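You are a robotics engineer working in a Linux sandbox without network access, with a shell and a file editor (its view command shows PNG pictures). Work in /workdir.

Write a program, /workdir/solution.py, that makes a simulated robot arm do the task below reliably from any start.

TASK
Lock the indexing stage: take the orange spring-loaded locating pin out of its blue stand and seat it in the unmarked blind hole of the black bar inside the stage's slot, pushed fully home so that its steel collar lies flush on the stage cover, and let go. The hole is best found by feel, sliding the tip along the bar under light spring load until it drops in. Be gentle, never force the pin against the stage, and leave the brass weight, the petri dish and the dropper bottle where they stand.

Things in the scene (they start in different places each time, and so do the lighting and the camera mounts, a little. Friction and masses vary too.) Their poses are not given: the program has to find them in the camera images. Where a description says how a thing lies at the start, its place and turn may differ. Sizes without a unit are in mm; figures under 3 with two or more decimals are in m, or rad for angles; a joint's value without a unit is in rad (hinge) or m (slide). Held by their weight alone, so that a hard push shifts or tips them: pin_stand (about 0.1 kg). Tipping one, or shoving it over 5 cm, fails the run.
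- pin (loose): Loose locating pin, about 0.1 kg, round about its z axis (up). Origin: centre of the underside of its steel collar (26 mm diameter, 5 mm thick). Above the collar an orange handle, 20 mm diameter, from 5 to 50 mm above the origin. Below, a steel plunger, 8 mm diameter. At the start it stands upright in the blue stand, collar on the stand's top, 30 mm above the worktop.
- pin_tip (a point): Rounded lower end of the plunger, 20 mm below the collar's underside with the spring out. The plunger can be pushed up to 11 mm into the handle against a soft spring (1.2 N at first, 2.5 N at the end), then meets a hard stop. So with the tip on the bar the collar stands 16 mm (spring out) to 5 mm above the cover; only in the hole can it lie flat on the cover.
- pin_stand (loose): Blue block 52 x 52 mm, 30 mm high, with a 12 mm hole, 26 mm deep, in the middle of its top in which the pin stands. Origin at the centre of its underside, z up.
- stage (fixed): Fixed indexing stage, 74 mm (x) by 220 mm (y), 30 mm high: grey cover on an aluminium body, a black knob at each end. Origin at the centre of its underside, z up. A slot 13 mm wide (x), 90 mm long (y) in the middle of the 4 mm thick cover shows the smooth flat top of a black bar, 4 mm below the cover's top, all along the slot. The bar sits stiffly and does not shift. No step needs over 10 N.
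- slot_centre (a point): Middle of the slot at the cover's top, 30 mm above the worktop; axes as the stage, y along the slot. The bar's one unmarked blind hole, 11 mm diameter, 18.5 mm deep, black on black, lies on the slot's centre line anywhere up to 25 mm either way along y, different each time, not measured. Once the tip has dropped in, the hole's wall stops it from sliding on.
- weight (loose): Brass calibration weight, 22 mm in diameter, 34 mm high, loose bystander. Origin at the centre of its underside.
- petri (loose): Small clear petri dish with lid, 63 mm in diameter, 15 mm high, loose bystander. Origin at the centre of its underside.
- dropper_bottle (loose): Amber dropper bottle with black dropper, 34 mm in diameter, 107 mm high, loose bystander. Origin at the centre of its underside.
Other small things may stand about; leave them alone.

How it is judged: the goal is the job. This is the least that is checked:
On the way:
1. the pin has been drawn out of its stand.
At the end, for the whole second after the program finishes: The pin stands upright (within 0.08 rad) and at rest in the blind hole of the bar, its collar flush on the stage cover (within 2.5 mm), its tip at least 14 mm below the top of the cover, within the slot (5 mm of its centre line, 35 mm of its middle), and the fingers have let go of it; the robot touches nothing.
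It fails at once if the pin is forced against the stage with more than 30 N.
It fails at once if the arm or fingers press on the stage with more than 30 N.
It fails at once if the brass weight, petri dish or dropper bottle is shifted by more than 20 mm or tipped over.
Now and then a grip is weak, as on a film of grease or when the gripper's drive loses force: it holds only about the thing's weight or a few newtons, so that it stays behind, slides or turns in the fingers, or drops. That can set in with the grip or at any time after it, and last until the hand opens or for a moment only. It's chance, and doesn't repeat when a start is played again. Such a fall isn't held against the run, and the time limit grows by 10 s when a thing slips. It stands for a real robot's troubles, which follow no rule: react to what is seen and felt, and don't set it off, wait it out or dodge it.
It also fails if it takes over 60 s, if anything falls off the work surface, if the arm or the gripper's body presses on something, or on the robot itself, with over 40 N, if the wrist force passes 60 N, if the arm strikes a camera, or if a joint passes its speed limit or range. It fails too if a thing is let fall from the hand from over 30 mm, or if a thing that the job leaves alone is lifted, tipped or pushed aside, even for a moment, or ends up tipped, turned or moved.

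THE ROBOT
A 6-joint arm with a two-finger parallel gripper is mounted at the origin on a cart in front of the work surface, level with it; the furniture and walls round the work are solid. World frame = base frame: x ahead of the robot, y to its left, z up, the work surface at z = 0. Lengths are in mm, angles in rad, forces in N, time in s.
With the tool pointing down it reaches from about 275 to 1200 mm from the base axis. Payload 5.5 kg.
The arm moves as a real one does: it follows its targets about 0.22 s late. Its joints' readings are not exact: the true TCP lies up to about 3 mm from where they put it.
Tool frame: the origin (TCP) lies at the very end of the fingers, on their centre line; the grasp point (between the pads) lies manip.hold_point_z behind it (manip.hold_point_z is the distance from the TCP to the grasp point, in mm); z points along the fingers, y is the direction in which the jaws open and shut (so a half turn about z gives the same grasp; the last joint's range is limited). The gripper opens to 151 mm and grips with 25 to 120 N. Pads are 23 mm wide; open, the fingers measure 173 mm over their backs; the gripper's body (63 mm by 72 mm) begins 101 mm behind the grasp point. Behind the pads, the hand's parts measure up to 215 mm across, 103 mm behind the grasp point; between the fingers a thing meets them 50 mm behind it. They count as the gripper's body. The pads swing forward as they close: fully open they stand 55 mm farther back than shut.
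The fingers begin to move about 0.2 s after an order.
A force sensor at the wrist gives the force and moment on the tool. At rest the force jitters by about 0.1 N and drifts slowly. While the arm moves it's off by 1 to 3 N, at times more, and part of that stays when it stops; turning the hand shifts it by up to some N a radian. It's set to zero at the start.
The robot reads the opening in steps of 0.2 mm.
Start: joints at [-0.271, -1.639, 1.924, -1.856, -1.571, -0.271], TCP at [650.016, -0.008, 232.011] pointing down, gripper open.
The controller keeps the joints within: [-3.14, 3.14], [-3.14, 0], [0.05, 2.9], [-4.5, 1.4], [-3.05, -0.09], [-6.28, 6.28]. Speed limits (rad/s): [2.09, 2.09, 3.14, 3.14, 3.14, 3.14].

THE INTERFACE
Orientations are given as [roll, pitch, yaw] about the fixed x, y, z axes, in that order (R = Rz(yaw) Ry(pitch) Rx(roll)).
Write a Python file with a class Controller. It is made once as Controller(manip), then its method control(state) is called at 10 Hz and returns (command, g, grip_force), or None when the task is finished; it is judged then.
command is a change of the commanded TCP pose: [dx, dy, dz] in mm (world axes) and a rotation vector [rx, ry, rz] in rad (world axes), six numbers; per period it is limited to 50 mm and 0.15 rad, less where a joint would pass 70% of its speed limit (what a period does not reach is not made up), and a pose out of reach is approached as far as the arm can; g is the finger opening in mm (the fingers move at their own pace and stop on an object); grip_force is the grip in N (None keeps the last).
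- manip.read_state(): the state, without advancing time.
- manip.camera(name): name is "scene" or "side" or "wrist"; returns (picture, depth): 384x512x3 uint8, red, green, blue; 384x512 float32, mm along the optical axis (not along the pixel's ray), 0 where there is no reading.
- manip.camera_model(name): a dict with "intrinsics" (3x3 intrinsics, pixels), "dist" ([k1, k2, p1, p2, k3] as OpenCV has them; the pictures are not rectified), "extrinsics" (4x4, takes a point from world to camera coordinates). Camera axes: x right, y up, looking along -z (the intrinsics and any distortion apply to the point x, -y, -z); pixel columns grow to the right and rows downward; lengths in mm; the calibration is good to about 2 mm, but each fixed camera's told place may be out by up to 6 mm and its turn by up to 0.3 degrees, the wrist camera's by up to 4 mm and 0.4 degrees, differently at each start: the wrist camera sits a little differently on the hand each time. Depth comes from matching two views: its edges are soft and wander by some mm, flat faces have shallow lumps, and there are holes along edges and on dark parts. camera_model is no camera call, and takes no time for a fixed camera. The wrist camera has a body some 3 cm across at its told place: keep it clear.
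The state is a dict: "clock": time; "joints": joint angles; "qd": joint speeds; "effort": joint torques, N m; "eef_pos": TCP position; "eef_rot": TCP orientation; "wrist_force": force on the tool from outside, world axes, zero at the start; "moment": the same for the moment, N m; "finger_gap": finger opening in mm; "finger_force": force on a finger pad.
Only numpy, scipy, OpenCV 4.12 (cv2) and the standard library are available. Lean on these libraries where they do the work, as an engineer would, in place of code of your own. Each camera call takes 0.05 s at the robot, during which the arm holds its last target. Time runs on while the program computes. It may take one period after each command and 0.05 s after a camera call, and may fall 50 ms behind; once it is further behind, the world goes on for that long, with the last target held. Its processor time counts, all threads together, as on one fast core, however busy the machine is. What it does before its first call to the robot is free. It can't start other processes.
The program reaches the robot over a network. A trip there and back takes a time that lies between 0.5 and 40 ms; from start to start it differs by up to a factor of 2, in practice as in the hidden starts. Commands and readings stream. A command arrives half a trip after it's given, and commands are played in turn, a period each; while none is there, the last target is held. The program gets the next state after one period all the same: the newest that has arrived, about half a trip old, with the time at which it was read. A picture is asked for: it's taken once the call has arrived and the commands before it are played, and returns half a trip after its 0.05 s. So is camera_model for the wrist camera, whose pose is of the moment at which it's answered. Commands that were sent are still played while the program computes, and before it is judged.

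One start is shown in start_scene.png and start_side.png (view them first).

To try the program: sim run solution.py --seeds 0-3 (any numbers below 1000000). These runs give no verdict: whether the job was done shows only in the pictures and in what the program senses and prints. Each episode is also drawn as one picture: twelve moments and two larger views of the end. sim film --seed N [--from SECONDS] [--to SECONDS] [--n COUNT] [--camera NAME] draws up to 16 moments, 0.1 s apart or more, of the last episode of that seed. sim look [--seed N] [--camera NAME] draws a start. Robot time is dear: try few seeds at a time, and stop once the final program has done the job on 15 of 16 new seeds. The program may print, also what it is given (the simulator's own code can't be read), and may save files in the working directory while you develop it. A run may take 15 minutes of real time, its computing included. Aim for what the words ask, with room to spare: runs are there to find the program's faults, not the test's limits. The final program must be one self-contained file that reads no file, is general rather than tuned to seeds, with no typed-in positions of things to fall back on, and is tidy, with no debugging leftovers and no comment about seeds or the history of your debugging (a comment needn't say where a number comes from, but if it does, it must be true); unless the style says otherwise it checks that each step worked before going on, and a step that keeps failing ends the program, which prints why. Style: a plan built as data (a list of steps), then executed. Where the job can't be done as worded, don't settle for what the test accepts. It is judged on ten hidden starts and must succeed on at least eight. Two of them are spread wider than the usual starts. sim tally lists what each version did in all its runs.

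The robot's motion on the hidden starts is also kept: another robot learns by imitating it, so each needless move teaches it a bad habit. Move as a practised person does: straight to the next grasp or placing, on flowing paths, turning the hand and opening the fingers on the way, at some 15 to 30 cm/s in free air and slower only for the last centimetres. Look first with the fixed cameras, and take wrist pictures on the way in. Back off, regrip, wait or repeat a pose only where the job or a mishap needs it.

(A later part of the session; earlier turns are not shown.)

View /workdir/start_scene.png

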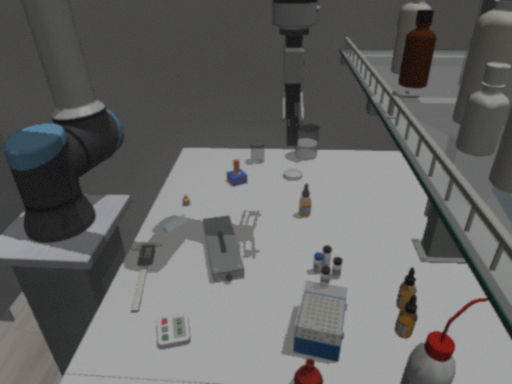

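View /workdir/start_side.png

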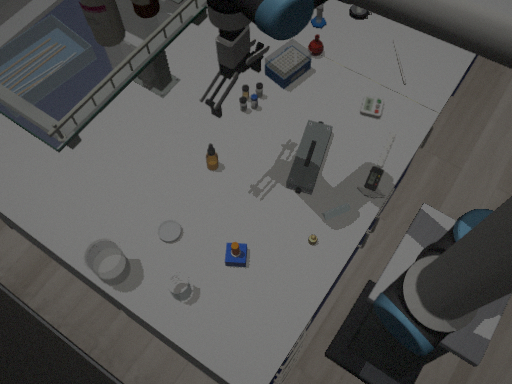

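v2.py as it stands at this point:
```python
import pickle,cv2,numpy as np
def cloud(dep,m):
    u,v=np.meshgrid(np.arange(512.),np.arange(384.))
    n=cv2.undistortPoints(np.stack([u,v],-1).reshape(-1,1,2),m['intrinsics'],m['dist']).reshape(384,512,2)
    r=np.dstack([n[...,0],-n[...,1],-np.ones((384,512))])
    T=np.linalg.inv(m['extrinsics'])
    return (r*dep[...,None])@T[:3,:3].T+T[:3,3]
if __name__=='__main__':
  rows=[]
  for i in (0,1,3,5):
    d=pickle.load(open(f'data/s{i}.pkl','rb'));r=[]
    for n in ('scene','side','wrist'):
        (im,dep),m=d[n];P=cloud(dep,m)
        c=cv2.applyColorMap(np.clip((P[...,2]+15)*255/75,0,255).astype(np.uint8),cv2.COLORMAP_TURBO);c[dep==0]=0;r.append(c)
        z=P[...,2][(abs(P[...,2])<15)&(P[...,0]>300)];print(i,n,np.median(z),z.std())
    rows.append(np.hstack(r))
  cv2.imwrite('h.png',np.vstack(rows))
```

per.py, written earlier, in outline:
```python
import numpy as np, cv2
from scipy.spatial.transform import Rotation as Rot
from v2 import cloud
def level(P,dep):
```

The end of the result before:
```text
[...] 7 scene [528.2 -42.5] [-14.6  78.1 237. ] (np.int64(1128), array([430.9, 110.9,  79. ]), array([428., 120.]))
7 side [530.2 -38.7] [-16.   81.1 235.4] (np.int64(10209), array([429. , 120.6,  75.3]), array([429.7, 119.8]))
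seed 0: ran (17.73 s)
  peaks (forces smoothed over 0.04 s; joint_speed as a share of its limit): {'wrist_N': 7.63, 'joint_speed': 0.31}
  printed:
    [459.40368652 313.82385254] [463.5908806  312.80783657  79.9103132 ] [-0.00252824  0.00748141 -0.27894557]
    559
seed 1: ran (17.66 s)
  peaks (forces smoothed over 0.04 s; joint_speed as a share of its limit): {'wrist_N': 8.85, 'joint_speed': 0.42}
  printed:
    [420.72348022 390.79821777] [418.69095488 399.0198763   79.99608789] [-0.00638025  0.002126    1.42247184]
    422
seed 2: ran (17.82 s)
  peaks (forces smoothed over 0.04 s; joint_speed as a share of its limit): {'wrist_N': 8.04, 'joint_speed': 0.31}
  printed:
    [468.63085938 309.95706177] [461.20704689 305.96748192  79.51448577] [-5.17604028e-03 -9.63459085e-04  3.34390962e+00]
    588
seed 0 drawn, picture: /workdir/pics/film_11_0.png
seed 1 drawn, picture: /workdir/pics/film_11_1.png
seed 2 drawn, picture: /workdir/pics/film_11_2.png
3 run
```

```bash
cd /workdir; python3 -c "import matplotlib" ; cat > v3.py <<'E'
import pickle,cv2,numpy as np
from v2 import cloud
np.set_printoptions(precision=2,suppress=True,linewidth=170)
rows=[]
for k in (559,422,588):
    log,pics=pickle.load(open(f'data/e{k}.pkl','rb'))
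    rows.append(np.vstack([pics[i][1][0] for i in (4,5,7,10)]))
cv2.imwrite('a.png',np.hstack(rows)[...,::-1])
rows=[]
for k in (559,422,588):
    log,pics=pickle.load(open(f'data/e{k}.pkl','rb'));r=[]
    for i in (9,11):
        im,dep=pics[i][1];P=cloud(dep,pics[i][4])
        c=cv2.applyColorMap(np.clip((P[...,2]-5)*255/35,0,255).astype(np.uint8),cv2.COLORMAP_TURBO);c[dep==0]=0
        g=(255*(im/255.)**.5).astype(np.uint8)[...,::-1]
        r+=[cv2.resize(x[140:270,200:370],None,fx=3,fy=3,interpolation=0) for x in (g,c)]
    rows.append(np.vstack(r))
cv2.imwrite('b.png',np.hstack(rows))
for st,c in log: print('%.2f'%st['clock'],c[:3],st['eef_pos'],st['wrist_force'],st['moment'],st['finger_gap'],round(st['finger_force'],1))
for t,p,a,b,m,c in pics: print(t,a['clock'],b['clock'],c['clock'])
E
python3 v3.py
```

View /workdir/a.png

View /workdir/b.png

```text
0.00 [648.7    2.25 231.12] [650.01  -0.   232.  ] [0. 0. 0.] [-0.  0.  0.] 150.72 0.0
0.23 [644.93   8.68 228.59] [650.     0.07 232.01] [ 0.06 -0.1   0.01] [-0.02 -0.01 -0.  ] 150.72 0.0
0.33 [638.99  18.83 224.59] [649.59   0.75 231.72] [ 0.24 -0.5  -0.07] [-0.06 -0.03  0.01] 150.72 0.0
0.43 [631.15  32.23 219.31] [648.04   3.48 230.67] [ 0.24 -0.94 -0.27] [-0.11 -0.04  0.02] 142.848 0.0
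0.53 [621.67  48.43 212.94] [644.72   9.24 228.41] [ 0.61 -0.85  0.31] [-0.1  -0.06  0.01] 129.408 0.0
0.63 [610.83  66.95 205.65] [639.48  18.33 224.82] [-0.31 -0.15  0.1 ] [-0.11 -0.06  0.01] 112.704 0.0
0.73 [598.91  87.33 197.63] [632.47  30.58 220.08] [ 0.46 -1.1   0.15] [-0.1  -0.04 -0.01] 93.12 0.0
0.83 [586.17 109.1  189.06] [623.82  45.68 214.2 ] [ 0.44 -1.04  0.28] [-0.1  -0.05  0.01] 75.264 0.0
0.93 [572.88 131.81 180.12] [613.74  63.23 207.34] [-0.02 -0.98  0.02] [-0.07 -0.03 -0.  ] 59.136 0.0
1.03 [559.32 154.98 171.  ] [602.49  82.79 199.68] [ 0.35 -0.48  0.51] [-0.06 -0.02  0.  ] 50.112 0.0
1.13 [545.76 178.15 161.88] [590.34 103.85 191.43] [ 0.28 -1.1   0.98] [-0.04 -0.01 -0.01] 49.92 0.0
1.32 [532.48 200.85 152.95] [569.09 139.62 177.19] [-0.53 -1.14 -0.52] [0.01 0.04 0.01] 49.92 0.0
1.42 [519.73 222.63 144.37] [559.95 155.46 171.06] [ 1.08 -1.62 -1.52] [-0.11 -0.06  0.01] 49.92 0.0
1.52 [507.81 243.01 136.35] [548.99 174.44 163.59] [ 1.11 -0.08 -0.69] [-0.06 -0.02  0.  ] 49.92 0.0
1.70 [496.97 261.53 129.06] [529.03 208.02 150.24] [-0.01 -0.4  -0.7 ] [ 0.03  0.05 -0.  ] 49.92 0.0
1.80 [487.49 277.72 122.69] [520.58 222.54 144.59] [ 0.1  -0.46  0.03] [-0.08 -0.04  0.01] 49.92 0.0
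1.90 [479.65 291.13 117.41] [511.  239.  138.1] [-0.36 -0.58  1.27] [-0.01  0.    0.01] 49.92 0.0
2.08 [473.71 301.28 113.42] [494.75 266.07 127.27] [ 0.03  0.2  -0.31] [0.05 0.05 0.01] 49.92 0.0
2.18 [469.95 307.71 110.88] [488.52 276.7  123.16] [ 0.47  1.07 -0.08] [-0. -0. -0.] 49.92 0.0
2.28 [468.63 309.96 110.  ] [482.22 287.36 118.95] [ 0.72 -0.11 -0.28] [ 0.04  0.04 -0.01] 49.92 0.0
2.47 [468.63 309.96 110.  ] [473.46 301.82 113.16] [-0.39  0.1  -0.53] [ 0.08  0.05 -0.01] 49.92 0.0
2.57 [468.63 309.96 110.  ] [471.09 305.78 111.61] [-0.19  0.03  0.15] [0.05 0.05 0.  ] 49.92 0.0
2.67 [468.63 309.96 110.  ] [469.74 308.05 110.74] [-0.42 -0.01 -0.23] [ 0.05  0.03 -0.01] 49.92 0.0
2.77 [468.63 309.96 110.  ] [469.1  309.13 110.32] [ 0.06  0.14 -0.14] [0.01 0.   0.01] 49.92 0.0
2.87 [468.63 309.96 110.  ] [468.83 309.61 110.14] [-0.15 -0.14  0.06] [-0.01  0.02  0.01] 49.92 0.0
2.97 [468.63 309.96 110.  ] [468.72 309.81 110.07] [-0.03 -0.21  0.01] [-0.    0.    0.01] 49.92 0.0
3.07 [468.42 309.85 108.15] [468.68 309.9  110.04] [ 0.12 -0.19 -0.12] [-0.   -0.   -0.01] 49.92 0.0
3.25 [467.86 309.54 103.14] [468.65 309.94 109.99] [ 0.06 -0.33  0.14] [-0.    0.01  0.01] 49.92 0.0
3.35 [467.03 309.1   95.74] [468.64 309.91 109.42] [ 0.35 -0.42  0.52] [0. 0. 0.] 49.92 0.0
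3.45 [466.02 308.55  86.77] [468.47 309.78 107.29] [-0.09  0.06  0.5 ] [-0.01 -0.01  0.01] 49.92 0.0
3.55 [464.92 307.96  77.  ] [468.02 309.56 102.98] [0.33 0.03 0.51] [-0.02  0.01 -0.  ] 49.92 0.0
3.65 [463.82 307.37  67.23] [467.31 309.19  96.54] [ 0.08 -0.57  0.33] [ 0.   -0.01  0.01] 49.92 0.0
3.75 [462.81 306.83  58.26] [466.42 308.71  88.5 ] [-0.26  0.03  0.69] [-0.    0.01 -0.  ] 49.92 0.0
3.85 [461.98 306.38  50.86] [465.41 308.17  79.52] [-0.29 -0.09  0.98] [-0.01  0.01 -0.01] 49.92 0.0
3.95 [461.41 306.08  45.85] [464.35 307.6   70.31] [0.41 0.08 0.19] [-0.01  0.   -0.01] 49.92 0.0
4.05 [461.21 305.97  44.  ] [463.3  307.06  61.67] [ 0.89 -0.57 -0.68] [-0.02  0.01  0.01] 49.92 0.0
4.15 [461.21 305.97  44.  ] [462.42 306.61  54.4 ] [-0.54 -0.09 -0.25] [-0.    0.01  0.01] 49.92 0.0
4.25 [461.21 305.97  44.  ] [461.74 306.26  49.21] [ 0.16 -0.04 -0.37] [-0.01  0.01  0.  ] 49.92 0.0
4.35 [461.21 305.97  44.  ] [461.39 306.08  46.32] [-0.06 -0.09 -0.33] [-0.01  0.02  0.01] 49.92 0.0
4.45 [461.21 305.97  44.  ] [461.26 306.    44.99] [0.14 0.13 0.05] [-0.02  0.02  0.  ] 49.92 0.0
4.55 [461.21 305.97  44.  ] [461.23 305.97  44.41] [0.12 0.02 0.15] [ 0.    0.01 -0.01] 49.92 0.0
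4.73 [461.21 305.97  44.  ] [461.21 305.97  44.08] [ 0.2  -0.03  0.3 ] [-0.01  0.02  0.  ] 49.92 0.0
4.83 [461.21 305.97  44.  ] [461.22 305.97  44.05] [ 0.24 -0.03  0.21] [-0.    0.01  0.  ] 49.92 0.0
4.93 [461.21 305.97  44.  ] [461.21 305.97  44.03] [ 0.18 -0.11  0.16] [-0.01  0.    0.01] 38.400000000000006 0.0
5.03 [461.21 305.97  44.  ] [461.2  305.96  44.  ] [0.01 0.01 0.01] [0.01 0.02 0.  ] 22.272 0.0
5.13 [461.21 305.97  44.  ] [461.64 306.1   44.39] [-0.16  0.04  4.97] [0.05 0.1  0.01] 17.472 50.1
5.23 [461.21 305.97  44.  ] [461.62 306.1   44.38] [-0.18  0.12  5.13] [0.06 0.11 0.01] 17.472 50.1
5.33 [461.21 305.97  44.  ] [461.64 306.11  44.39] [-0.18  0.06  5.06] [0.07 0.12 0.01] 17.472 50.1
5.43 [461.21 305.97  44.  ] [461.63 306.1   44.39] [-0.17  0.13  5.14] [0.07 0.12 0.  ] 17.472 50.1
5.53 [461.21 305.97  44.  ] [461.65 306.11  44.4 ] [-0.2   0.11  5.19] [0.07 0.11 0.01] 17.472 50.1
5.63 [461.21 305.97  44.  ] [461.64 306.1   44.39] [-0.25  0.07  5.18] [0.07 0.12 0.01] 17.472 50.1
5.73 [461.21 305.97  44.  ] [461.65 306.1   44.4 ] [-0.2   0.14  5.16] [0.08 0.12 0.01] 17.472 50.1
5.83 [461.21 305.97  46.97] [461.64 306.1   44.39] [-0.18  0.09  5.21] [ 0.07  0.1  -0.02] 17.472 50.1
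6.02 [461.21 305.97  55.02] [461.62 306.1   44.41] [0.67 0.51 2.6 ] [ 0.24 -0.22  0.01] 17.472 49.8
6.12 [461.21 305.97  66.9 ] [461.1  305.92  44.96] [-0.11 -0.13 -1.63] [-0.02  0.02  0.  ] 17.472 49.7
6.22 [461.21 305.97  81.31] [460.96 305.88  48.29] [ 0.09 -0.25 -1.78] [-0.01  0.02 -0.01] 17.472 49.7
6.32 [461.21 305.97  97.  ] [461.  305.9  55.2] [-0.12 -0.05 -1.64] [-0.01  0.02  0.  ] 17.472 49.7
6.42 [461.21 305.97 112.69] [461.12 305.93  65.44] [-0.19 -0.26 -1.78] [0.   0.01 0.  ] 17.472 49.7
6.52 [461.21 305.97 127.1 ] [461.3  305.98  78.28] [ 0.32 -0.58 -1.37] [ 0.01  0.01 -0.  ] 17.472 49.7
6.62 [461.21 305.97 138.98] [461.44 306.02  92.66] [-0.18 -1.11 -1.69] [-0.  0.  0.] 17.472 49.7
6.72 [461.21 305.97 147.03] [461.56 306.07 107.44] [ 0.9   0.4  -1.82] [ 0.01  0.01 -0.  ] 17.472 49.7
6.82 [461.21 305.97 150.  ] [461.6  306.07 121.31] [ 1.21  0.27 -0.13] [ 0.01  0.   -0.01] 17.472 49.7
6.92 [462.98 301.48 150.  ] [461.59 306.07 133.07] [-0.08 -0.37  0.41] [-0.    0.01  0.  ] 17.472 49.7
7.10 [467.95 288.84 150.  ] [461.48 305.97 145.61] [-0.15  0.25 -0.31] [0.05 0.04 0.  ] 17.472 49.7
7.20 [475.64 269.31 150.  ] [461.9  304.47 148.07] [-0.39  0.68 -0.69] [ 0.15  0.06 -0.01] 17.472 49.7
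7.30 [485.55 244.14 150.  ] [464.   299.02 149.15] [-0.25  1.05 -0.45] [0.22 0.1  0.01] 17.472 49.7
7.40 [497.19 214.58 150.  ] [468.5  287.88 149.61] [-0.8   1.19 -1.11] [0.21 0.11 0.  ] 17.472 49.7
7.50 [510.06 181.89 150.  ] [475.54 270.74 149.81] [ 0.06  1.07 -1.15] [0.22 0.1  0.  ] 17.472 49.7
7.60 [523.67 147.32 150.  ] [484.86 248.14 149.9 ] [ 0.04  0.41 -0.27] [ 0.18  0.08 -0.  ] 17.472 49.7
7.70 [537.53 112.12 150.  ] [495.97 221.01 149.93] [-0.31  0.99 -1.23] [0.13 0.06 0.01] 17.472 49.7
7.80 [551.15  77.55 150.  ] [508.43 190.48 149.94] [-0.93  0.25 -0.16] [ 0.08  0.03 -0.  ] 17.472 49.7
7.90 [564.02  44.86 150.  ] [521.68 157.68 149.96] [-1.65 -1.12 -0.7 ] [0.03 0.02 0.01] 17.472 49.7
8.00 [575.66  15.3  150.  ] [535.19 123.86 149.95] [-0.23  0.06  0.12] [-0.02 -0.01  0.01] 17.472 49.7
8.10 [585.57  -9.87 150.  ] [548.49  90.17 150.03] [ 1.17 -0.56  0.93] [-0.06 -0.04  0.01] 17.472 49.7
8.20 [593.26 -29.4  150.  ] [561.04  57.89 150.06] [ 0.28 -1.21 -0.52] [-0.1  -0.04  0.01] 17.472 49.7
8.30 [598.23 -42.04 150.  ] [572.43  28.23 150.09] [-0.03 -0.42 -0.83] [-0.14 -0.05 -0.  ] 17.472 49.7
8.40 [600.   -46.53 150.  ] [582.17   2.47 150.1 ] [ 1.   -1.04 -1.08] [-0.18 -0.08  0.  ] 17.472 49.7
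8.50 [600.   -46.53 150.  ] [589.8  -18.09 150.05] [ 0.83 -2.23 -1.23] [-0.24 -0.11 -0.01] 17.472 49.7
8.60 [600.   -46.53 150.  ] [594.94 -32.23 150.07] [ 1.   -1.41 -1.53] [-0.24 -0.08  0.  ] 17.472 49.7
8.70 [600.   -46.53 150.  ] [597.71 -40.08 149.96] [ 0.47 -0.97 -1.13] [-0.14 -0.05 -0.01] 17.472 49.7
8.80 [600.   -46.53 150.  ] [598.97 -43.76 149.9 ] [ 0.27 -0.64 -0.77] [-0.08 -0.02  0.02] 17.472 49.7
8.90 [600.   -46.53 150.  ] [599.52 -45.34 149.9 ] [ 0.21 -0.1  -0.97] [-0.03 -0.02  0.  ] 17.472 49.7
9.00 [600.   -46.53 146.67] [599.75 -46.03 149.91] [-0.03 -0.08 -0.99] [-0.01  0.    0.  ] 17.472 49.7
9.18 [600.   -46.53 138.33] [599.9  -46.41 149.86] [ 0.05 -0.08 -0.9 ] [ 0.   -0.02  0.  ] 17.472 49.7
9.28 [600.   -46.53 127.5 ] [600.01 -46.49 148.88] [ 0.1  -0.31 -0.47] [ 0.    0.   -0.01] 17.472 49.7
9.38 [600.   -46.53 116.67] [600.12 -46.56 145.26] [-0.22 -0.14  0.02] [ 0.01 -0.01 -0.01] 17.472 49.7
9.48 [600.   -46.53 108.33] [600.16 -46.59 138.48] [-0.1   0.01 -0.79] [ 0.   -0.01 -0.01] 17.472 49.7
9.58 [600.   -46.53 105.  ] [600.15 -46.58 129.52] [ 0.44 -0.49 -1.27] [-0.   -0.02 -0.  ] 17.472 49.7
9.68 [600.   -46.53 105.  ] [600.04 -46.55 120.23] [ 0.53 -0.57 -1.53] [ 0.   -0.01  0.  ] 17.472 49.7
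9.78 [600.   -46.53 105.  ] [599.89 -46.49 112.82] [-0.35 -0.5  -1.66] [ 0.01 -0.01 -0.  ] 17.472 49.7
9.88 [600.   -46.53 105.  ] [599.81 -46.46 108.44] [-0.01 -0.09 -1.66] [ 0.   -0.    0.01] 17.472 49.7
9.98 [600.   -46.53 105.  ] [599.84 -46.47 106.41] [-0.11 -0.22 -1.03] [-0.01 -0.    0.01] 17.472 49.7
10.08 [600.   -46.53 105.  ] [599.88 -46.48 105.56] [ 0.02 -0.16 -0.92] [ 0.01 -0.   -0.02] 17.472 49.7
10.18 [600.   -46.53 102.78] [599.92 -46.5  105.19] [-0.09 -0.34 -1.  ] [ 0.01 -0.01  0.  ] 17.472 49.7
10.36 [600.   -46.53  97.22] [599.92 -46.51 104.94] [ 0.11 -0.29 -0.79] [ 0.02 -0.01 -0.01] 17.472 49.7
10.46 [600.   -46.53  90.  ] [599.97 -46.52 104.23] [-0.01 -0.2  -0.5 ] [0.   0.01 0.  ] 17.472 49.7
10.56 [600.   -46.53  82.78] [600.05 -46.55 101.82] [ 0.06 -0.17 -0.58] [0. 0. 0.] 17.472 49.7
10.66 [600.   -46.53  77.22] [600.07 -46.55  97.28] [ 0.45  0.07 -1.09] [-0.   -0.01 -0.01] 17.472 49.7
10.76 [600.   -46.53  75.  ] [600.03 -46.55  91.32] [ 0.15  0.14 -1.09] [ 0.01 -0.    0.  ] 17.472 49.7
10.86 [600.   -46.53  75.  ] [599.97 -46.52  85.15] [-0.19 -0.36 -0.75] [ 0.01 -0.01 -0.02] 17.472 49.7
10.96 [600.   -46.53  75.  ] [599.86 -46.5   80.19] [ 0.17 -0.32 -1.01] [-0.01  0.   -0.  ] 17.472 49.7
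11.06 [600.   -46.53  75.  ] [599.83 -46.47  77.28] [-0.08 -0.16 -1.05] [-0.   -0.   -0.01] 17.472 49.7
11.16 [600.   -46.53  75.  ] [599.86 -46.48  75.93] [-0.01  0.04 -0.96] [ 0.01 -0.    0.01] 17.472 49.7
11.26 [600.   -46.53  75.  ] [599.89 -46.49  75.34] [ 0.01 -0.08 -0.86] [-0.   -0.    0.01] 17.472 49.7
11.36 [599.41 -47.91  75.  ] [599.9  -46.48  75.09] [-0.13 -0.28 -0.84] [0.   0.01 0.01] 17.472 49.7
11.53 [598.82 -49.29  75.  ] [599.91 -46.51  74.97] [-0.01 -0.09 -0.81] [0.02 0.01 0.01] 17.472 49.7
11.63 [598.24 -50.67  75.  ] [599.74 -46.93  74.95] [-0.07  0.09 -0.99] [ 0.03 -0.01 -0.  ] 17.472 49.7
11.73 [597.65 -52.05  75.  ] [599.35 -47.82  74.93] [ 0.1   0.03 -0.82] [ 0.01 -0.01  0.  ] 17.472 49.7
11.83 [597.06 -53.43  75.  ] [598.87 -48.98  74.92] [ 0.15 -0.31 -0.7 ] [ 0.01 -0.   -0.  ] 17.472 49.7
11.93 [596.47 -54.81  75.  ] [598.32 -50.26  74.93] [ 0.17 -0.06 -0.63] [-0.01  0.    0.  ] 17.472 49.7
12.03 [595.88 -56.18  75.  ] [597.74 -51.61  74.93] [ 0.19 -0.2  -0.91] [-0. -0. -0.] 17.472 49.7
12.13 [595.29 -57.56  75.  ] [597.17 -52.97  74.92] [ 0.18  0.02 -1.36] [ 0.01 -0.    0.  ] 17.472 49.7
12.23 [594.71 -58.94  75.  ] [596.58 -54.35  74.93] [ 0.48 -0.35 -0.93] [-0.   -0.02 -0.  ] 17.472 49.7
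12.33 [594.12 -60.32  75.  ] [596.   -55.71  74.93] [ 0.26 -0.08 -0.91] [ 0.    0.02 -0.  ] 17.472 49.7
12.43 [593.53 -61.7   75.  ] [595.4  -57.09  74.91] [-0.02 -0.12 -0.92] [0.01 0.   0.  ] 17.472 49.7
12.53 [592.94 -63.08  75.  ] [594.82 -58.47  74.92] [ 0.07 -0.25 -1.26] [ 0.   -0.   -0.01] 17.472 49.7
12.63 [592.35 -64.46  75.  ] [594.24 -59.86  74.93] [-0.06 -0.38 -0.83] [-0. -0. -0.] 17.472 49.7
12.73 [591.76 -65.84  75.  ] [593.63 -61.24  74.92] [ 0.29 -0.17 -0.88] [0.01 0.01 0.  ] 17.472 49.7
12.83 [591.18 -67.22  75.  ] [593.05 -62.62  74.92] [-0.02  0.19 -0.72] [ 0.   -0.   -0.01] 17.472 49.7
12.93 [590.59 -68.6   75.  ] [592.47 -64.    74.93] [-0.04 -0.21 -0.9 ] [-0. -0. -0.] 17.472 49.7
13.03 [590.   -69.98  75.  ] [591.87 -65.38  74.92] [ 0.06  0.02 -1.07] [ 0.02 -0.02 -0.01] 17.472 49.7
13.13 [589.41 -71.36  75.  ] [591.29 -66.76  74.92] [-0.02  0.02 -0.89] [ 0.01 -0.01 -0.01] 17.472 49.7
13.23 [588.82 -72.74  75.  ] [590.69 -68.14  74.92] [ 0.02  0.01 -1.  ] [-0.    0.   -0.01] 17.472 49.7
13.33 [588.23 -74.12  75.  ] [590.12 -69.51  74.93] [ 0.02 -0.   -1.06] [ 0.   -0.01  0.01] 17.472 49.7
13.43 [587.65 -75.5   75.  ] [589.53 -70.9   74.93] [-0.11 -0.05 -1.08] [ 0.01  0.02 -0.01] 17.472 49.7
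13.53 [587.06 -76.88  75.  ] [588.93 -72.28  74.92] [-0.06  0.18 -0.96] [ 0. -0.  0.] 17.472 49.7
13.63 [586.47 -78.26  75.  ] [588.36 -73.66  74.93] [ 0.2  -0.18 -0.89] [0.01 0.01 0.  ] 17.472 49.7
13.73 [585.88 -79.64  75.  ] [587.75 -75.04  74.92] [ 0.02 -0.05 -1.08] [-0.    0.   -0.01] 17.472 49.7
13.83 [585.29 -81.02  75.  ] [587.16 -76.42  74.92] [ 0.11 -0.26 -0.95] [0.   0.   0.01] 17.472 49.7
13.93 [584.7 -82.4  75. ] [586.59 -77.79  74.93] [ 0.24 -0.05 -1.05] [0.   0.   0.01] 17.472 49.7
14.03 [584.12 -83.78  75.  ] [585.98 -79.17  74.92] [ 0.01 -0.24 -1.16] [-0.01  0.01  0.01] 17.472 49.7
14.13 [583.53 -85.16  75.  ] [585.41 -80.55  74.92] [ 0.24  0.1  -0.82] [-0.01 -0.01  0.01] 17.472 49.7
14.23 [582.94 -86.54  75.  ] [584.82 -81.93  74.92] [-0.04  0.05 -1.03] [ 0.   -0.01 -0.01] 17.472 49.7
14.33 [582.35 -87.92  75.  ] [584.24 -83.31  74.94] [ 0.16  0.3  -1.04] [ 0.01 -0.    0.  ] 17.472 49.7
14.43 [581.76 -89.3   75.  ] [583.65 -84.7   74.93] [ 0.02 -0.23 -1.08] [0.   0.   0.01] 17.472 49.7
14.53 [581.17 -90.68  75.  ] [583.04 -86.06  74.91] [-0.19 -0.11 -1.31] [-0.02 -0.   -0.01] 17.472 49.7
14.63 [580.59 -92.06  75.  ] [582.46 -87.45  74.93] [-0.02  0.1  -0.78] [ 0.   -0.01  0.  ] 17.472 49.7
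14.73 [580.   -93.44  75.  ] [581.88 -88.83  74.93] [-0.01 -0.01 -0.87] [-0. -0. -0.] 17.472 49.7
14.83 [579.41 -94.82  75.  ] [581.3  -90.2   74.93] [-0.2  -0.06 -0.94] [ 0.01  0.   -0.  ] 17.472 49.7
14.93 [578.82 -96.2   75.  ] [580.7  -91.59  74.92] [-0.17  0.03 -1.15] [-0.01 -0.01  0.  ] 17.472 49.7
15.03 [578.23 -97.58  75.  ] [580.11 -92.96  74.92] [-0.16 -0.24 -0.88] [-0.01  0.    0.  ] 17.472 49.7
15.13 [577.65 -98.96  75.  ] [579.52 -94.34  74.92] [-0.13  0.02 -0.71] [0.01 0.   0.  ] 17.472 49.7
15.23 [ 577.06 -100.34   75.  ] [578.94 -95.73  74.93] [ 0.02 -0.06 -0.91] [-0.    0.    0.01] 17.472 49.7
15.33 [ 576.47 -101.72   75.  ] [578.35 -97.11  74.93] [-0.14  0.24 -0.74] [0.   0.   0.01] 17.472 49.7
15.43 [ 576.47 -101.72   75.  ] [577.75 -98.48  74.92] [ 0.07 -0.05 -0.72] [ 0.01 -0.    0.01] 17.472 49.7
15.53 [ 576.47 -101.72   75.  ] [577.18 -99.84  74.93] [-0.21 -0.16 -1.05] [-0.02  0.01 -0.01] 17.472 49.7
15.63 [ 576.47 -101.72   75.  ] [ 576.78 -100.82   74.94] [-0.17 -0.02 -0.89] [-0.  0. -0.] 17.472 49.7
15.73 [ 576.47 -101.72   75.  ] [ 576.55 -101.3    74.92] [ 0.03 -0.11 -0.73] [-0.01 -0.    0.01] 17.472 49.7
15.83 [ 576.47 -101.72   75.  ] [ 576.46 -101.52   74.91] [-0.05 -0.01 -0.9 ] [-0.01  0.    0.01] 17.472 49.7
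15.93 [ 576.47 -101.72   75.  ] [ 576.42 -101.61   74.93] [-0.06  0.11 -0.86] [-0.   -0.   -0.01] 17.472 49.7
16.03 [ 576.47 -101.72   75.  ] [ 576.4  -101.65   74.91] [-0.08  0.01 -0.89] [ 0.01 -0.01  0.01] 17.472 49.7
16.13 [ 576.47 -101.72   75.  ] [ 576.39 -101.67   74.91] [-0.06  0.02 -0.93] [ 0.01 -0.    0.01] 17.472 49.7
16.23 [ 576.47 -101.72   75.  ] [ 576.4  -101.68   74.92] [-0.05  0.04 -0.84] [ 0.01  0.01 -0.01] 17.472 49.7
16.33 [ 576.47 -101.72   75.  ] [ 576.4  -101.69   74.92] [-0.1   0.11 -0.86] [ 0.01 -0.   -0.  ] 17.472 49.7
16.43 [ 576.47 -101.72   75.  ] [ 576.39 -101.67   74.92] [-0.03 -0.03 -0.9 ] [ 0. -0. -0.] 17.472 49.7
start 0.0583 0.1167 0.1333
mv 1.1333 1.2 1.2167
mv 1.5167 1.5833 1.6
mv 1.9 1.9667 1.9833
mv 2.2833 2.35 2.3667
above 3.0667 3.1333 3.15
at 4.55 4.6167 4.6333
grip 5.8333 5.9 5.9167
up 6.9167 6.9833 7.0
st150 9.0 9.0667 9.0833
st105 10.1833 10.2417 10.2583
st75 11.3583 11.4167 11.4333
end 16.4333 16.4917 16.5083
Traceback (most recent call last):
  File "<string>", line 1, in <module>
    import matplotlib
ModuleNotFoundError: No module named 'matplotlib'
```

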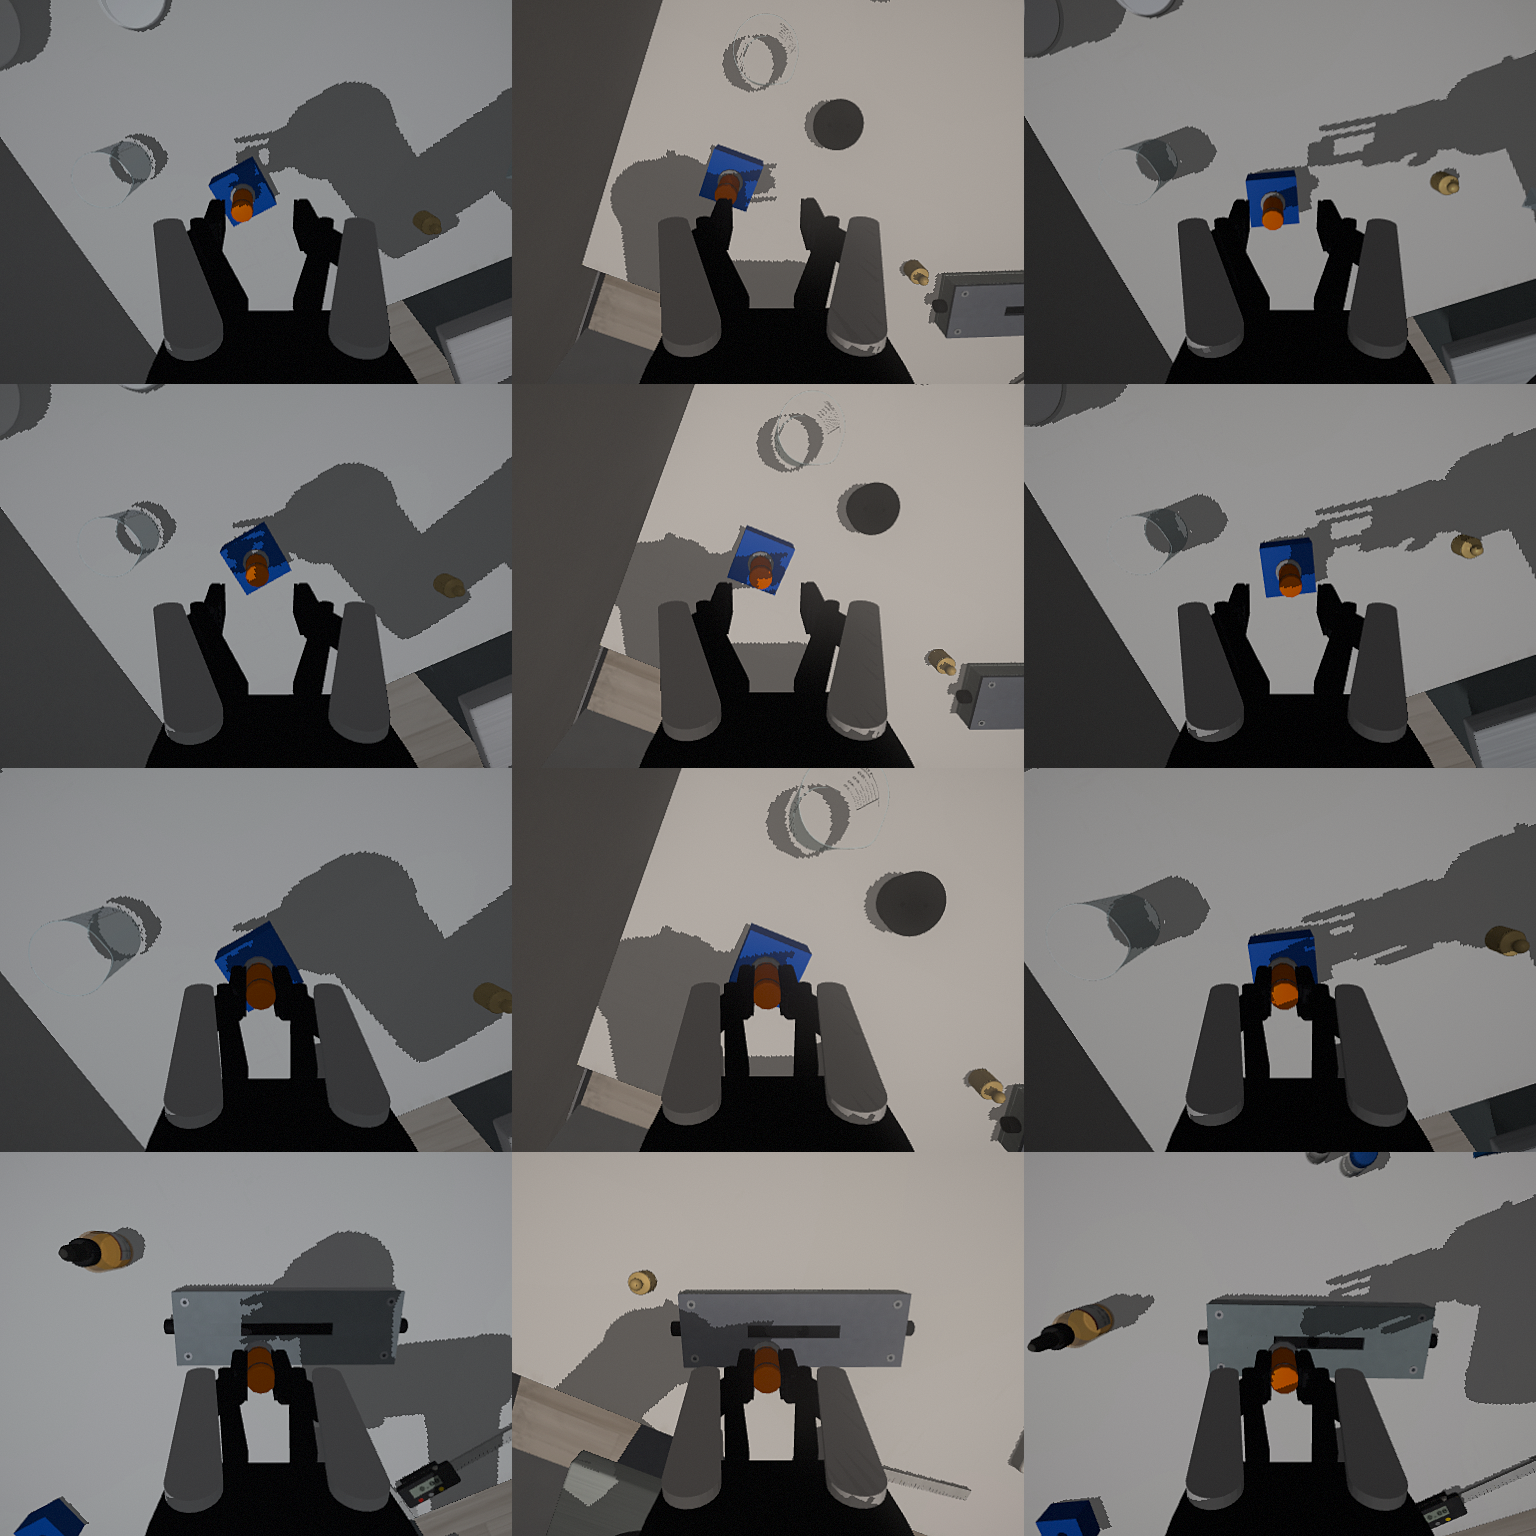

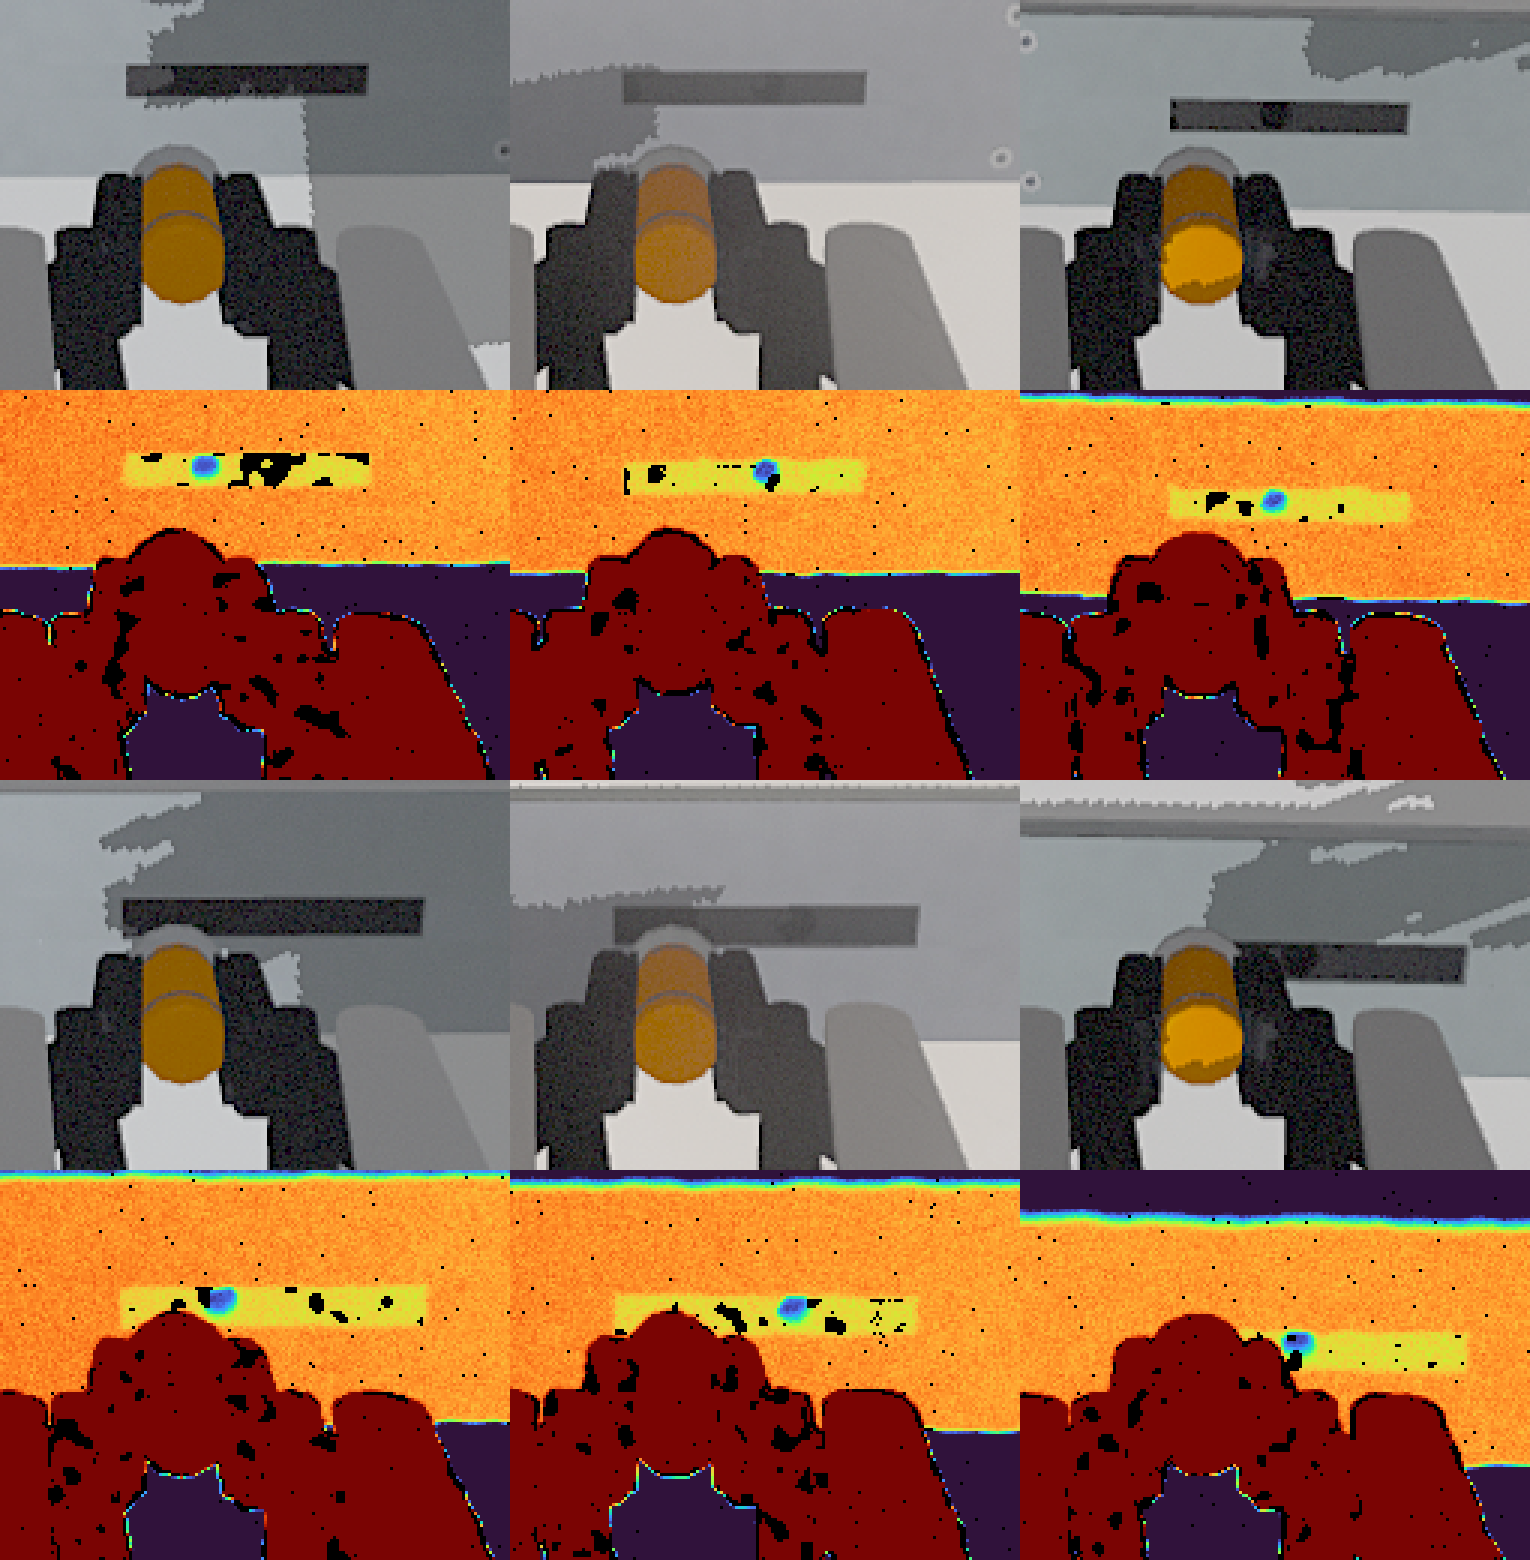

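```bash
cd /workdir; cat > v4.py <<'E'
import pickle,cv2,numpy as np
from scipy.spatial.transform import Rotation as Rot
from v2 import cloud
from per import level
np.set_printoptions(precision=2,suppress=True,linewidth=170)
def T(st):
    t=np.eye(4);t[:3,:3]=Rot.from_euler('xyz',st['eef_rot']).as_matrix();t[:3,3]=st['eef_pos'];return t
for k in (559,422,588):
    log,pics=pickle.load(open(f'data/e{k}.pkl','rb'))
    M=np.linalg.inv(pics[0][4]['extrinsics']@T(pics[0][2]))
    for t,(im,dep),a,b,m,c in pics[1:7]:
        out=[]
        for st in (a,b):
            mm=dict(m,extrinsics=np.linalg.inv(T(st)@M));P,cc=level(cloud(dep,mm),dep);H=cv2.cvtColor(im,cv2.COLOR_RGB2HSV)
            kk=(H[...,0]<17)&(H[...,1]>140)&(abs(P[...,2]-80)<3)&(P[...,1]>250)
            out+=[P[kk].mean(0)[:2],round(cc@[450,300,1],2)]
        print(t,round(b['clock']-a['clock'],3),kk.sum(),*out)
    for i in (9,10):
        im=pics[i][1][0];print(im[158:204,305:315].mean((1,2)).round().astype(int))
    H=cv2.cvtColor(im,cv2.COLOR_RGB2HSV);print(H[190:246:3,258].T)
print(M)
# hand outline
for i in (5,8):
  t,(im,dep),a,b,m,c=pics[i]
  P=cloud(dep,dict(m,extrinsics=np.linalg.inv(M)))[dep>0]
  for z in range(0,-170,-15):
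    q=P[(P[:,2]<z)&(P[:,2]>z-15)]
    if len(q)>20: print(i,z,np.percentile(q[:,0],[1,99]),np.percentile(q[:,1],[1,99]))
for i in range(8):
    d=pickle.load(open(f'data/s{i}.pkl','rb'));(im,dep),m=d['wrist']
    P=cloud(dep,dict(m,extrinsics=np.linalg.inv(M)))[dep>0];q=P[(P[:,2]<-50)&(P[:,2]>-75)]
    print(np.median(q[q[:,1]>0],0),np.median(q[q[:,1]<0],0))
img=np.zeros((800,700),np.float32)
for n in ('scene','side'):
    (im,dep),m=d[n];P=cloud(dep,m)[dep>0];P=P[(P[:,2]>12)&(P[:,0]>-100)&(P[:,0]<1299)&(abs(P[:,1])<799)]
    np.maximum.at(img,(((800-P[:,1])/2).astype(int),((P[:,0]+100)/2).astype(int)),P[:,2])
cv2.imwrite('a.png',cv2.applyColorMap(np.clip(cv2.dilate(img,np.ones((3,3)))/700*255,0,255).astype(np.uint8),cv2.COLORMAP_TURBO))
q=d['st']['joints'];t=np.eye(4)
for th,dd,a,al in zip(q,[180.7,0,0,174.15,119.85,116.55],[0,-612.7,-571.55,0,0,0],[np.pi/2,0,0,np.pi/2,-np.pi/2,0]):
    A=np.eye(4);A[:3,:3]=Rot.from_euler('ZX',[th,al]).as_matrix();A[:3,3]=[a*np.cos(th),a*np.sin(th),dd];t=t@A;print(t[:3,3])
E
python3 v4.py 2>&1 | grep -v Warn
```

View /workdir/a.png

```text
  out+=[P[kk].mean(0)[:2],round(cc@[450,300,1],2)]
  ret = um.true_divide(
mv 0.058 151 [466.02 310.68] 3.65 [462.37 326.08] -1.54
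mv 0.067 31 [466.84 315.9 ] 2.9 [461.41 331.56] -2.74
mv 0.058 0 [nan nan] 2.15 [nan nan] -1.89
mv 0.067 324 [464.21 311.73] 1.43 [460.39 318.26] -1.18
above 0.067 377 [463.61 312.79] 0.84 [463.6  312.82] 0.84
at 0.058 617 [463.94 312.36] 0.83 [463.96 312.36] 0.67
[45 46 42 20  4  6  6  7  7  7  7  6  3 17 40 46 45 44 45 44 45 44 45 45 44 44 44 44 45 44 45 45 45 44 45 44 45 45 44 41 62 75 76 76 76 75]
[47 46 47 47 45 46 47 46 46 46 46 48 42 22  3  5  6  6  8  7  6  7  6  4 17 40 47 46 46 46 46 46 46 46 46 46 46 46 45 47 46 46 46 46 46 45]
[[114 103  13  14  13  14  13  12  13  13  13  13  13  13  13  13  13 111 105]
 [ 21  35 255 255 255 255 255 137 255 255 255 255 255 255 255 255 255  12   6]
 [ 61  66  69  74  76  76  77  41  76  85  85  83  86  84  83  84  83 145 159]]
mv 0.058 152 [424.15 397.13] 1.4 [410.02 410.57] -3.78
mv 0.058 235 [422.47 396.58] 0.82 [410.55 410.22] -4.11
mv 0.067 290 [421.49 396.78] 0.27 [411.47 410.32] -4.37
mv 0.067 215 [422.25 398.5 ] -0.32 [417.08 406.39] -2.9
above 0.058 345 [418.72 398.99] -0.79 [418.69 399.01] -0.81
at 0.058 615 [419.07 398.66] -0.77 [419.07 398.69] -0.92
[ 92  91  92  93  96  77  46  38  40  41  40  39  40  39  39  35  49  85  94  92  91  91  91  90  91  90  91  91  91  91  91  91  90  89  89  89  89  89  89  89  89  87
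  95 151 166 162]
[96 95 95 95 94 94 94 94 94 93 93 93 92 94 98 70 38 37 38 38 38 37 37 37 37 36 32 38 83 95 93 92 91 91 91 91 90 90 90 90 90 90 89 90 91 90]
[[120  90  11  11  12  12  11  10  13  12  13  13  13  12  13  13  13   8  16]
 [  4   8 161 215 228 218 215  23 236 230 252 247 237 237 255 239 255  17  22]
 [ 59  62  57  77  75  76  77  34  79 102  98  98  98  99  96  98  96 162 176]]
mv 0.067 139 [464.37 299.9 ] 2.7 [459.64 316.91] -3.06
mv 0.067 2 [464.46 308.04] 2.48 [458.9  323.23] -2.95
mv 0.067 0 [nan nan] 2.17 [nan nan] -2.33
mv 0.067 290 [461.94 303.96] 1.53 [458.24 310.55] -1.03
above 0.067 317 [461.24 305.95] 0.75 [461.21 305.97] 0.73
at 0.067 611 [461.08 305.36] 0.5 [461.07 305.35] 0.32
[44 44 43 44 43 42 48 63 72 85 89 87 87 87 93 67 25 11 14 14 15 13 15 13 12  6 44 83 91 88 89 89 89 89 88 88 88 88 88 88 88 87 87 87 87 87]
[45 45 46 45 45 46 45 45 45 45 45 45 45 45 44 45 45 45 45 44 45 43 45 53 75 91 83 42  9 13 14 14 15 14 14 13 14  7 20 68 90 92 90 90 90 91]
[[100 105  13  11  12  13  12   0  12  13  14  13  13  13  14  13  13  11   0]
 [ 15  18 209 255 255 255 255  35 255 255 255 255 255 255 255 255 255 113   0]
 [ 52  58  39  59  59  61  60  29  61 173 171 169 169 168 170 124  83 104 153]]
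[[   0.      0.95    0.31   83.25]
 [   1.     -0.     -0.     -7.53]
 [  -0.      0.31   -0.95 -224.18]
 [   0.      0.      0.      1.  ]]
5 0 [-42.53   9.53] [-48.1   92.25]
5 -15 [-30.96   9.75] [-36.69  60.  ]
5 -30 [-29.5    9.52] [-44.9  53.6]
5 -45 [-31.66  12.84] [-53.45  57.6 ]
5 -60 [-18.55  18.22] [-58.03  57.27]
5 -75 [-20.45  18.43] [-53.83  54.4 ]
5 -90 [-13.06  18.52] [-49.41  48.57]
5 -105 [ 0.89 18.47] [-45.05  44.32]
5 -120 [ 4.56 18.48] [-39.74  39.26]
5 -135 [12.29 18.54] [-35.4   33.67]
5 -150 [12.4  18.27] [-33.76  31.66]
8 0 [-35.08   9.93] [-25.2   33.87]
8 -15 [-38.23   9.54] [-21.31  35.49]
8 -30 [-21.68   9.97] [-26.42  22.83]
8 -45 [-29.48  15.59] [-43.2   47.49]
8 -60 [-20.34  18.41] [-40.28  39.66]
8 -75 [-20.66  18.54] [-40.22  39.81]
8 -90 [-15.46  18.54] [-39.29  39.55]
8 -105 [-4.46 18.52] [-36.3   39.86]
8 -120 [ 4.56 18.51] [-35.71  33.77]
8 -135 [11.49 18.51] [-33.46  31.78]
8 -150 [12.39 18.31] [-33.71  31.89]
[  1.44  75.59 -66.4 ] [  4.   -75.93 -67.74]
[  3.92  71.74 -66.71] [  3.78 -80.03 -66.  ]
[  2.26  74.82 -66.54] [  3.57 -76.28 -66.06]
[  4.51  74.55 -67.7 ] [  4.88 -76.9  -67.31]
[  7.63  74.61 -64.41] [  6.01 -77.23 -64.34]
[  8.4   75.29 -65.53] [  9.12 -75.98 -64.71]
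[  4.54  75.28 -67.15] [  4.61 -75.63 -67.57]
[  4.7   73.27 -67.3 ] [  3.77 -78.02 -66.95]
[  0.    0.  180.7]
[ 40.05 -11.13 791.99]
[-488.35  135.68  631.02]
[-534.97  -32.11  631.02]
[-650.44   -0.03  631.02]
[-650.44   -0.03  514.47]
```

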